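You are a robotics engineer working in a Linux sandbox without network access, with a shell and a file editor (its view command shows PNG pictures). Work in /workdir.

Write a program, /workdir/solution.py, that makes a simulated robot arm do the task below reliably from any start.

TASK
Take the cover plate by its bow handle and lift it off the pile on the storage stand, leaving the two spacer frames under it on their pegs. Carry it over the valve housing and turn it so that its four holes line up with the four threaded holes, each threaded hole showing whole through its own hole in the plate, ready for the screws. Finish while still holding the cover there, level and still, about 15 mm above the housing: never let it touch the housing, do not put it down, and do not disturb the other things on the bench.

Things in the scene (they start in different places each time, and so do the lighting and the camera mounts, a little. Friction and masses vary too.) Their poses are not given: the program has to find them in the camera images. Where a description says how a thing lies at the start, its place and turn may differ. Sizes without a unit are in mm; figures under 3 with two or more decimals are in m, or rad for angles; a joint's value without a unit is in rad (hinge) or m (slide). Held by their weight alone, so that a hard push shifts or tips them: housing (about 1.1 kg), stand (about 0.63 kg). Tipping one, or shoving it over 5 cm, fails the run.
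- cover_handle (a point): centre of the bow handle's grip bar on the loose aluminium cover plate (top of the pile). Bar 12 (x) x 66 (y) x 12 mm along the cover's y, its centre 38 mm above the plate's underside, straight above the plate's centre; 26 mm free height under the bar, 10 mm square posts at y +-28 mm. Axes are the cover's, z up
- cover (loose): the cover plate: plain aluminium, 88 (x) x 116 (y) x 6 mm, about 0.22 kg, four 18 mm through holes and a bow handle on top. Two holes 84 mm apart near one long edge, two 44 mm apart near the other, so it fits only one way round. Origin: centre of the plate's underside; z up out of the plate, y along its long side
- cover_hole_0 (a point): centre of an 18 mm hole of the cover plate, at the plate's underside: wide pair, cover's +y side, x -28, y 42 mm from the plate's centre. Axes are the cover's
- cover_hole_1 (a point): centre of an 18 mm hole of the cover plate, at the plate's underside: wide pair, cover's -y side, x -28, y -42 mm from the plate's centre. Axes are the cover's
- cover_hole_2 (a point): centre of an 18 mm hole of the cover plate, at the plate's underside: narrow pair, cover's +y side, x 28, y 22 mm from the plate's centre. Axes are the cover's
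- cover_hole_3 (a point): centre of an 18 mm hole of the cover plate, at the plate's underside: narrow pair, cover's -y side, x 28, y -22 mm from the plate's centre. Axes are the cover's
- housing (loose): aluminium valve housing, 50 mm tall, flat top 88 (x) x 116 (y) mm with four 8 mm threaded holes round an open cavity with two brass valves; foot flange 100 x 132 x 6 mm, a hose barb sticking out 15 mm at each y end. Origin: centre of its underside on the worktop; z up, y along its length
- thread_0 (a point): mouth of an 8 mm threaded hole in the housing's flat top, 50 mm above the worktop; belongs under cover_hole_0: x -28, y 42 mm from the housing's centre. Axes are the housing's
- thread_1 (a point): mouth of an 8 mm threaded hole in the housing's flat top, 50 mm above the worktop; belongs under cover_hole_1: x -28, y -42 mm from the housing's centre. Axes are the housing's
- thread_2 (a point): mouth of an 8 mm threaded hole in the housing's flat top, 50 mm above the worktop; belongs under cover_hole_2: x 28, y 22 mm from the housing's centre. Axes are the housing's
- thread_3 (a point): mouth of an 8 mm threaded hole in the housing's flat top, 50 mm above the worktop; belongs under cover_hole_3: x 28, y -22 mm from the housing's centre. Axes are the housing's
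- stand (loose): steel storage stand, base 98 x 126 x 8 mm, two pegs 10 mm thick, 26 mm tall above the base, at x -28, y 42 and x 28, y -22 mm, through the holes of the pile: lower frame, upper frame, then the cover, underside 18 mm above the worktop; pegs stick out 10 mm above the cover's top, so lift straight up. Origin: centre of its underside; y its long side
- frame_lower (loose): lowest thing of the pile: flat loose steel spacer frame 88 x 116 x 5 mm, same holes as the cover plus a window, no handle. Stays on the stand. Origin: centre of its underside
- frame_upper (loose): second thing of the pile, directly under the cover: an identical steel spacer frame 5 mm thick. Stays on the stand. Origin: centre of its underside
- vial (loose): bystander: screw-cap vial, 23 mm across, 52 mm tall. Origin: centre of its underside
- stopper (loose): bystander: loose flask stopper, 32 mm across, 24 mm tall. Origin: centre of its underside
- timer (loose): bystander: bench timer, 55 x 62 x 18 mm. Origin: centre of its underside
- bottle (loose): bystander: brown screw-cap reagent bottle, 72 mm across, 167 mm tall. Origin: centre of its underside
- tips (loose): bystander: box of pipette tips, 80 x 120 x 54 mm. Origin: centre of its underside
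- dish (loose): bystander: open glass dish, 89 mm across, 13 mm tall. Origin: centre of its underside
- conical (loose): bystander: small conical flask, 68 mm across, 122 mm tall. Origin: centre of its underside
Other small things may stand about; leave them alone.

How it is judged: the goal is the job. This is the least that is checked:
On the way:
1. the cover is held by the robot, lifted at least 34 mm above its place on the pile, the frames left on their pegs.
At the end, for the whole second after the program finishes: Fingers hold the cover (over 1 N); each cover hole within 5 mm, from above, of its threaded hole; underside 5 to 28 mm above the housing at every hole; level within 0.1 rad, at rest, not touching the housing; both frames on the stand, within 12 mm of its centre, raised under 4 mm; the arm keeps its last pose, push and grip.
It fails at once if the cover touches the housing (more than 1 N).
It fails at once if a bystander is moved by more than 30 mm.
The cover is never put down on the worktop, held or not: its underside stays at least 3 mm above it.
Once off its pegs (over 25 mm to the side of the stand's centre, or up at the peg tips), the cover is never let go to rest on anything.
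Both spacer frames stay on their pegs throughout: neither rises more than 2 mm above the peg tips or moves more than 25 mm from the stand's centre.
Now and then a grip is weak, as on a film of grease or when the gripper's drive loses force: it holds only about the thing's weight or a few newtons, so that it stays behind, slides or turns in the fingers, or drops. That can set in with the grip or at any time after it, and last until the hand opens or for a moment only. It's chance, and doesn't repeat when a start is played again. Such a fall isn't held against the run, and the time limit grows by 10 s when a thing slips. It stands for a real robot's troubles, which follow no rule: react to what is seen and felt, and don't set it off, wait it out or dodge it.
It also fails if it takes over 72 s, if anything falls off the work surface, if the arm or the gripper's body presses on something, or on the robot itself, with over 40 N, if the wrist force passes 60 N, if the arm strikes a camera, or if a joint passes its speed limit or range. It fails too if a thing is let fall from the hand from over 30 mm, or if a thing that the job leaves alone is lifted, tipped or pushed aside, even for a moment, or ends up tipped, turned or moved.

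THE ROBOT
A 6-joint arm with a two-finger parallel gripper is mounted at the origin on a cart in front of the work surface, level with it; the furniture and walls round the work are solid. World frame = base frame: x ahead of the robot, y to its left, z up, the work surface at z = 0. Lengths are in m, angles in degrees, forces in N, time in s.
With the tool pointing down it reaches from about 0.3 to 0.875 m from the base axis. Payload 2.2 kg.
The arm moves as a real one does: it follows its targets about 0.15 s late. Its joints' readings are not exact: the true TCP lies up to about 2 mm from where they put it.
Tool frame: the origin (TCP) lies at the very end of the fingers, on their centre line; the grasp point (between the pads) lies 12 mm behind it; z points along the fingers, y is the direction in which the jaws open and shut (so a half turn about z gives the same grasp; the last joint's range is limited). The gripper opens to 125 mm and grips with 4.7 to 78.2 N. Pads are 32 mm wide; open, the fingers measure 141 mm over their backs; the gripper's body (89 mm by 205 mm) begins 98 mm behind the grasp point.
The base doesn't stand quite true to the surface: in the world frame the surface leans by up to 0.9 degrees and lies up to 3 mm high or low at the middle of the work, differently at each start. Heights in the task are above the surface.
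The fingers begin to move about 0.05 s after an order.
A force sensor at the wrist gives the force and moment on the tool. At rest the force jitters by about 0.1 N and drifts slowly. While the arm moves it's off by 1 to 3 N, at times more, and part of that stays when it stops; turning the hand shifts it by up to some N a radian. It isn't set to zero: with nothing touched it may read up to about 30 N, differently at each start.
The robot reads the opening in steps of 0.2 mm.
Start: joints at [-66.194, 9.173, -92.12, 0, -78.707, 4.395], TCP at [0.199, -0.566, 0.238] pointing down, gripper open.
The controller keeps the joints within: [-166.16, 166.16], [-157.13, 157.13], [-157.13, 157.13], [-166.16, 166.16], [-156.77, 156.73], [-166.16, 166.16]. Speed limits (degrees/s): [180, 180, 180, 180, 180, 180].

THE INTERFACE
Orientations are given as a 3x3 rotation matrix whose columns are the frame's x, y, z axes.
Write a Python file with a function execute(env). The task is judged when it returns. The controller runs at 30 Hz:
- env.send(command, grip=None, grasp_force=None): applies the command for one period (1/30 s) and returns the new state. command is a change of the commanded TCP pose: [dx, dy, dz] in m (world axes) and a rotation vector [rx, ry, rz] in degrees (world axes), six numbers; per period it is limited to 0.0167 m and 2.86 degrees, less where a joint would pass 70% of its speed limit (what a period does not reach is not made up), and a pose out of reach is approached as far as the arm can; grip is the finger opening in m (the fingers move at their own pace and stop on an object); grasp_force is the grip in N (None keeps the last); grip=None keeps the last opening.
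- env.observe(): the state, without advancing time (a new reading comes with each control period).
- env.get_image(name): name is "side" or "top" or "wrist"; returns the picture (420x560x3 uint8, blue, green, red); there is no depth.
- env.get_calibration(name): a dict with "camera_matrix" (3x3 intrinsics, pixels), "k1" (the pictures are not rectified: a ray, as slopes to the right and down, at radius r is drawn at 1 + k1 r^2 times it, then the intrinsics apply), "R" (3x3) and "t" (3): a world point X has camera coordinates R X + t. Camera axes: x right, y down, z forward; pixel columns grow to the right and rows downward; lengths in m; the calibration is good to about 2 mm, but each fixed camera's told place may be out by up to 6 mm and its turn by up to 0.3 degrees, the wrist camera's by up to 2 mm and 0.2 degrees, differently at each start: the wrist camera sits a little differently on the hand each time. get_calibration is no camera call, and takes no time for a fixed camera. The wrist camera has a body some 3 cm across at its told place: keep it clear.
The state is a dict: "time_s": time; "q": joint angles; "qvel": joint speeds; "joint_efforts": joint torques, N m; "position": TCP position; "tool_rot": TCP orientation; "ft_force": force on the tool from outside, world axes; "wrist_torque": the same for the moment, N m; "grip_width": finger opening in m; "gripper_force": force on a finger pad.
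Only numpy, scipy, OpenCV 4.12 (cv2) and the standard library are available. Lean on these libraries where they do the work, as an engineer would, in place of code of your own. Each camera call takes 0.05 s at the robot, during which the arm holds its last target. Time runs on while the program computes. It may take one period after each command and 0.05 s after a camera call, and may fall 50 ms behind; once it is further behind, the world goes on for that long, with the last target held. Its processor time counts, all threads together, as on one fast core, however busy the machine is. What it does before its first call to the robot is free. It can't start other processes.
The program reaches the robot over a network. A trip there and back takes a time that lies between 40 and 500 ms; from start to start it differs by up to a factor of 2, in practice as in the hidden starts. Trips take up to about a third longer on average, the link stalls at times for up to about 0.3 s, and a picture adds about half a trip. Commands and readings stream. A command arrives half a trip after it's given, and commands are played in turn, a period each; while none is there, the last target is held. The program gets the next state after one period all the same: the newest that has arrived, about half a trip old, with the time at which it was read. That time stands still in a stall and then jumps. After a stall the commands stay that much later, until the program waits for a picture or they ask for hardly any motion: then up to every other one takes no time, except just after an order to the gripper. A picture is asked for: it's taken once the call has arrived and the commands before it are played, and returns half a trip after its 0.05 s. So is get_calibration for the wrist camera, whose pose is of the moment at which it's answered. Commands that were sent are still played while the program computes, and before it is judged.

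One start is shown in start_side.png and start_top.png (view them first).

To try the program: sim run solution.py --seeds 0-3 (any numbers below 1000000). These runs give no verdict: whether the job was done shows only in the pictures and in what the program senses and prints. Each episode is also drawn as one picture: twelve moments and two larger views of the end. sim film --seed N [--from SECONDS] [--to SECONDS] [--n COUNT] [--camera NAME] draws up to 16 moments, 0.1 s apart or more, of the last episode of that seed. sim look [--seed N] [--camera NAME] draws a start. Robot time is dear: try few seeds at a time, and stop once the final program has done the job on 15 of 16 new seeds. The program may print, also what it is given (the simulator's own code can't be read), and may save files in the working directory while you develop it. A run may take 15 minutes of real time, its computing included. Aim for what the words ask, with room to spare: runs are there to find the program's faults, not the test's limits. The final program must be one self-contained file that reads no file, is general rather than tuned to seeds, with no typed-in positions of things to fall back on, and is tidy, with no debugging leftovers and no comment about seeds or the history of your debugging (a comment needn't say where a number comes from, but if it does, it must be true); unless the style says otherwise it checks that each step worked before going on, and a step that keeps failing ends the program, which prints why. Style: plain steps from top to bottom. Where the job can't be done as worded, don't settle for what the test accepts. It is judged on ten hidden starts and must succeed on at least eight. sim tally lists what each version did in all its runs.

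View /workdir/start_side.png

View /workdir/start_top.png

```bash
cd /workdir; ls -la; sim --help; sim run --help; sim look --help; sim film --help; nproc; python3 -c "import cv2,scipy,numpy;print(cv2.__version__,scipy.__version__,numpy.__version__)"
```

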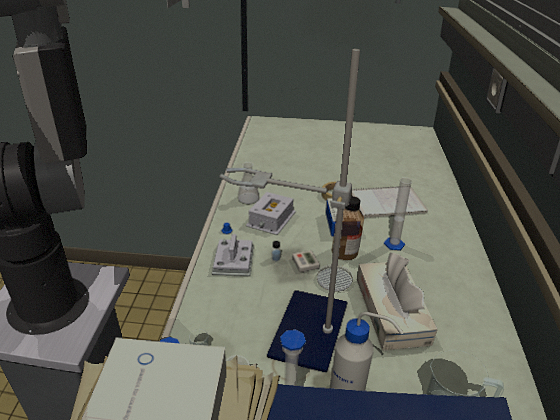

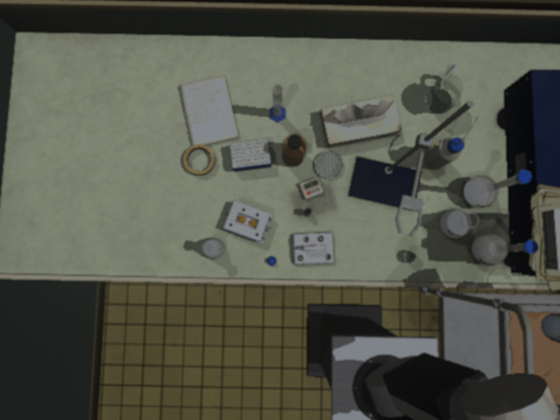

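```text
total 688
drwxr-xr-x  3 agent agent   4096 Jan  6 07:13 .
drwxr-xr-x 23 root  root    4096 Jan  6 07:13 ..
drwxr-xr-x  2 agent agent   4096 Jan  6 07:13 pics
-rw-r--r--  1 agent agent 395362 Jan  1  1970 start_side.png
-rw-r--r--  1 agent agent 293226 Jan  1  1970 start_top.png
usage: sim [-h] {run,look,film,tally} ...

positional arguments:
  {run,look,film,tally}

options:
  -h, --help            show this help message and exit
usage: sim run [-h] [--seeds SEEDS] [--film] program

positional arguments:
  program

options:
  -h, --help     show this help message and exit
  --seeds SEEDS
  --film
usage: sim look [-h] [--seed SEED] [--camera CAMERA]

options:
  -h, --help       show this help message and exit
  --seed SEED
  --camera CAMERA
usage: sim film [-h] [--seed SEED] [--from START] [--to STOP] [--n N]
                [--camera CAMERA]

options:
  -h, --help       show this help message and exit
  --seed SEED
  --from START
  --to STOP
  --n N
  --camera CAMERA
4
4.12.0 1.16.1 2.3.5
```

```bash
cd /workdir; for s in 1 2 3; do sim look --seed $s; done; sim look --seed 1 --camera wrist; ls -la pics; sim tally
```

```text
picture: /workdir/pics/look_1.png
picture: /workdir/pics/look_2.png
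picture: /workdir/pics/look_3.png
picture: /workdir/pics/look_4.png
total 1460
drwxr-xr-x 2 agent agent   4096 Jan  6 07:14 .
drwxr-xr-x 3 agent agent   4096 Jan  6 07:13 ..
-rw-r--r-- 1 agent agent 385166 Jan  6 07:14 look_1.png
-rw-r--r-- 1 agent agent 387921 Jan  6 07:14 look_2.png
-rw-r--r-- 1 agent agent 390169 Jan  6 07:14 look_3.png
-rw-r--r-- 1 agent agent 311982 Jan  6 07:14 look_4.png
no runs yet
```

```bash
cd /workdir; for s in 1 2 3 4 5 6; do sim look --seed $s --camera top; done; python3 -c "
import cv2,numpy as np
i=[cv2.imread(f'pics/look_{k}.png') for k in range(1,11)]
print([a.shape for a in i])
cv2.imwrite('m1.png',np.vstack([np.hstack(i[0:2]),np.hstack(i[2:4])]))
cv2.imwrite('m2.png',np.vstack([np.hstack(i[4:7]),np.hstack(i[7:10])]))"
```

View /workdir/m1.png

View /workdir/m2.png

```text
picture: /workdir/pics/look_5.png
picture: /workdir/pics/look_6.png
picture: /workdir/pics/look_7.png
picture: /workdir/pics/look_8.png
picture: /workdir/pics/look_9.png
picture: /workdir/pics/look_10.png
[(420, 560, 3), (420, 560, 3), (420, 560, 3), (420, 560, 3), (420, 560, 3), (420, 560, 3), (420, 560, 3), (420, 560, 3), (420, 560, 3), (420, 560, 3)]
```

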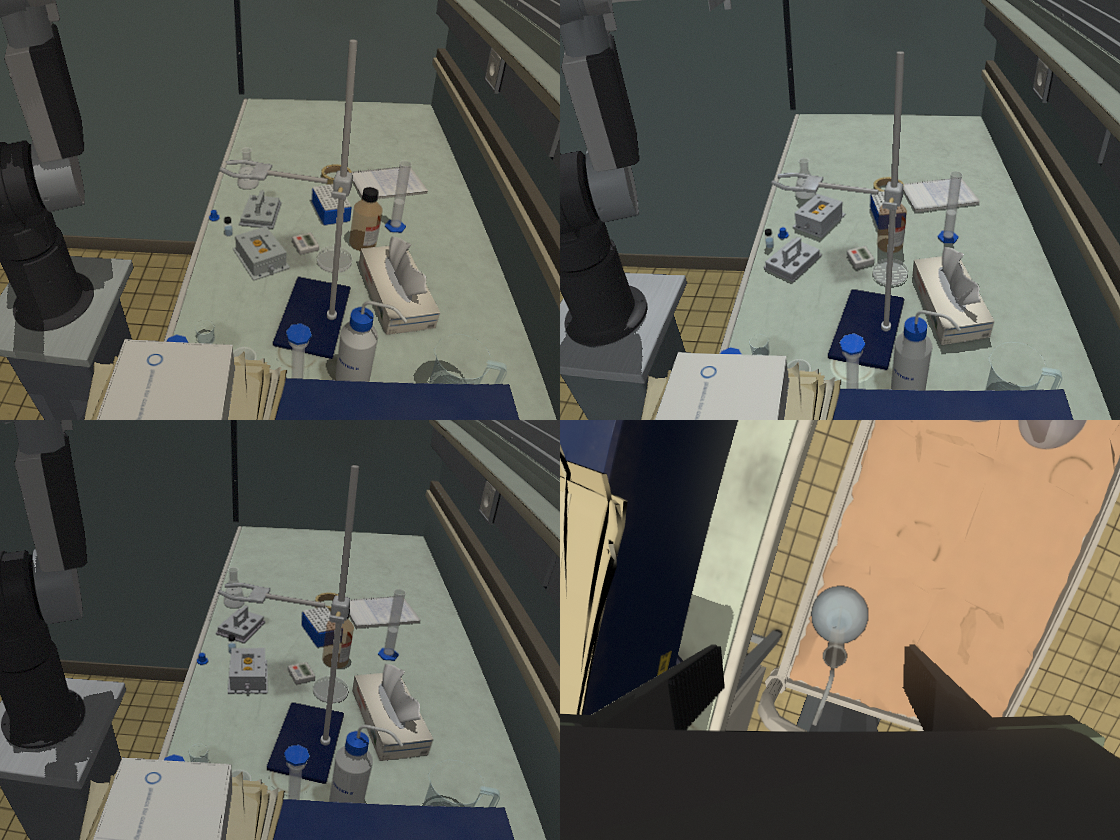

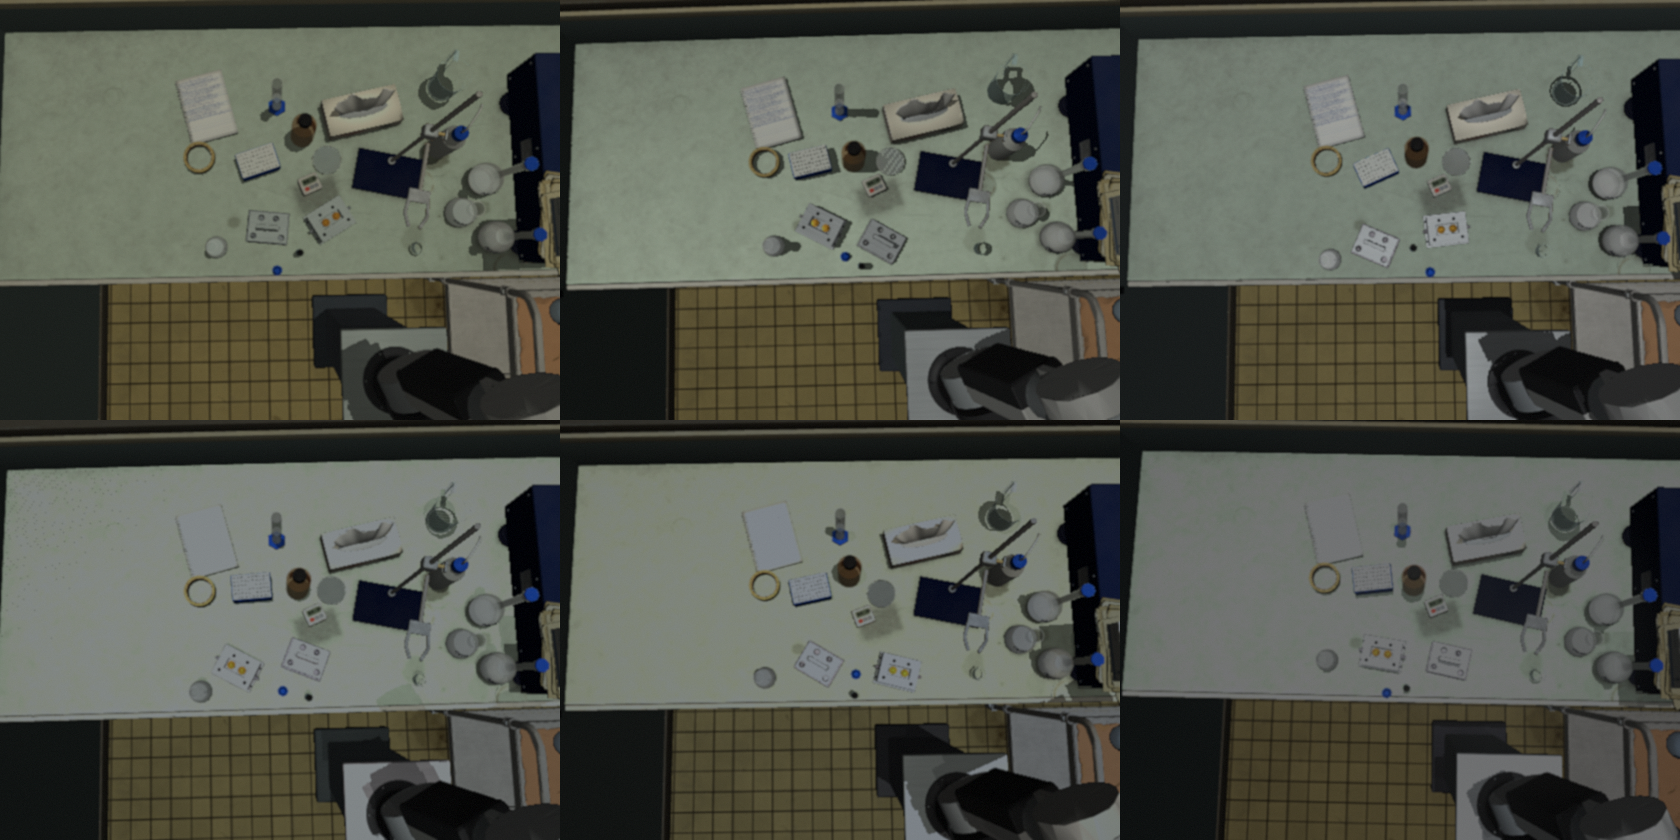

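```bash
cd /workdir; mkdir -p d; cat > p0.py <<'E'
import numpy as np, pickle, time
def execute(env):
    np.set_printoptions(precision=4,suppress=True)
    s=env.observe(); print(s)
    D={'s':s}
    for c in ['top','side','wrist']:
        D[c]=(env.get_image(c),env.get_calibration(c)); k=D[c][1]
        print(c,k,'pos',-np.array(k['R']).T@k['t'], env.observe()['time_s'])
    k=D['wrist'][1];R=np.array(s['tool_rot'])
    print(R.T@np.array(k['R']).T, R.T@(-np.array(k['R']).T@k['t']-s['position']))
    pickle.dump(D,open('d/p0.pkl','wb'))
E
sim run p0.py --seeds 0; ls d pics
```

```text
seed 0: ran (4.23 s)
  peaks (forces smoothed over 0.04 s; joint_speed as a share of its limit): {'wrist_N': 0.84, 'joint_speed': 0.0}
  printed:
    {'time_s': 0.0, 'q': array([-66.1874,   9.5239, -92.6898,   0.1358, -78.7131,   4.3919]), 'qvel': array([ 0.0226,  0.3552, -0.7286,  0.0489, -0.209 ,  0.0052]), 'joint_efforts': array([ -0.1769, -39.3718,  30.0083,  -1.8354,  -0.0916,   0.0075]), 'position': array([ 0.198 , -0.5603,  0.2294]), 'tool_rot': array([[ 0.332 , -0.9433, -0.0044],
           [-0.9431, -0.332 ,  0.0157],
           [-0.0163, -0.0011, -0.9999]]), 'ft_force': array([  3.7797,   7.3101, -12.2474]), 'wrist_torque': array([ 0.2345, -0.013 ,  0.0656]), 'gripper_force': 0.0, 'grip_width': 0.12509499999999998}
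    top {'camera_matrix': array([[448.05  ,   0.    , 278.8841],
           [  0.    , 448.05  , 209.2423],
           [  0.    ,   0.    ,   1.    ]]), 'k1': -0.010220790924956048, 'R': array([[ 0.0027, -1.    , -0.0065],
           [-0.9939, -0.0019, -0.1101],
           [ 0.1101,  0.0067, -0.9939]]), 't': array([0.3617, 0.5451, 1.3198])} pos [0.3956 0.3538 1.374 ] 0.5417
    side {'camera_matrix': array([[486.3257,   0.    , 278.9106],
           [  0.    , 486.3257, 209.1225],
           [  0.    ,   0.    ,   1.    ]]), 'k1': -0.15535961567581033, 'R': array([[ 0.9985,  0.0516, -0.0193],
           [ 0.0127, -0.556 , -0.8311],
           [-0.0536,  0.8296, -0.5559]]), 't': array([-0.5355,  0.2385,  1.0925])} pos [ 0.5902 -0.746   0.7952] 1.3833
    wrist {'camera_matrix': array([[312.3897,   0.    , 281.0797],
           [  0.    , 312.3897, 210.8475],
           [  0.    ,   0.    ,   1.    ]]), 'k1': -0.07363763315435469, 'R': array([[-0.9434, -0.3317,  0.0007],
           [-0.3224,  0.9174,  0.2331],
           [-0.078 ,  0.2197, -0.9724]]), 't': array([-0.0182,  0.5482,  0.5769])} pos [ 0.2046 -0.6358  0.4332] 2.6833
    [[-0.0004 -0.9761 -0.2173]
     [ 1.     -0.0008  0.0016]
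     [-0.0018 -0.2173  0.9761]] [ 0.0701  0.0187 -0.205 ]
1 run
d:
p0.pkl

pics:
look_1.png
look_10.png
look_2.png
look_3.png
look_4.png
look_5.png
look_6.png
look_7.png
look_8.png
look_9.png
```

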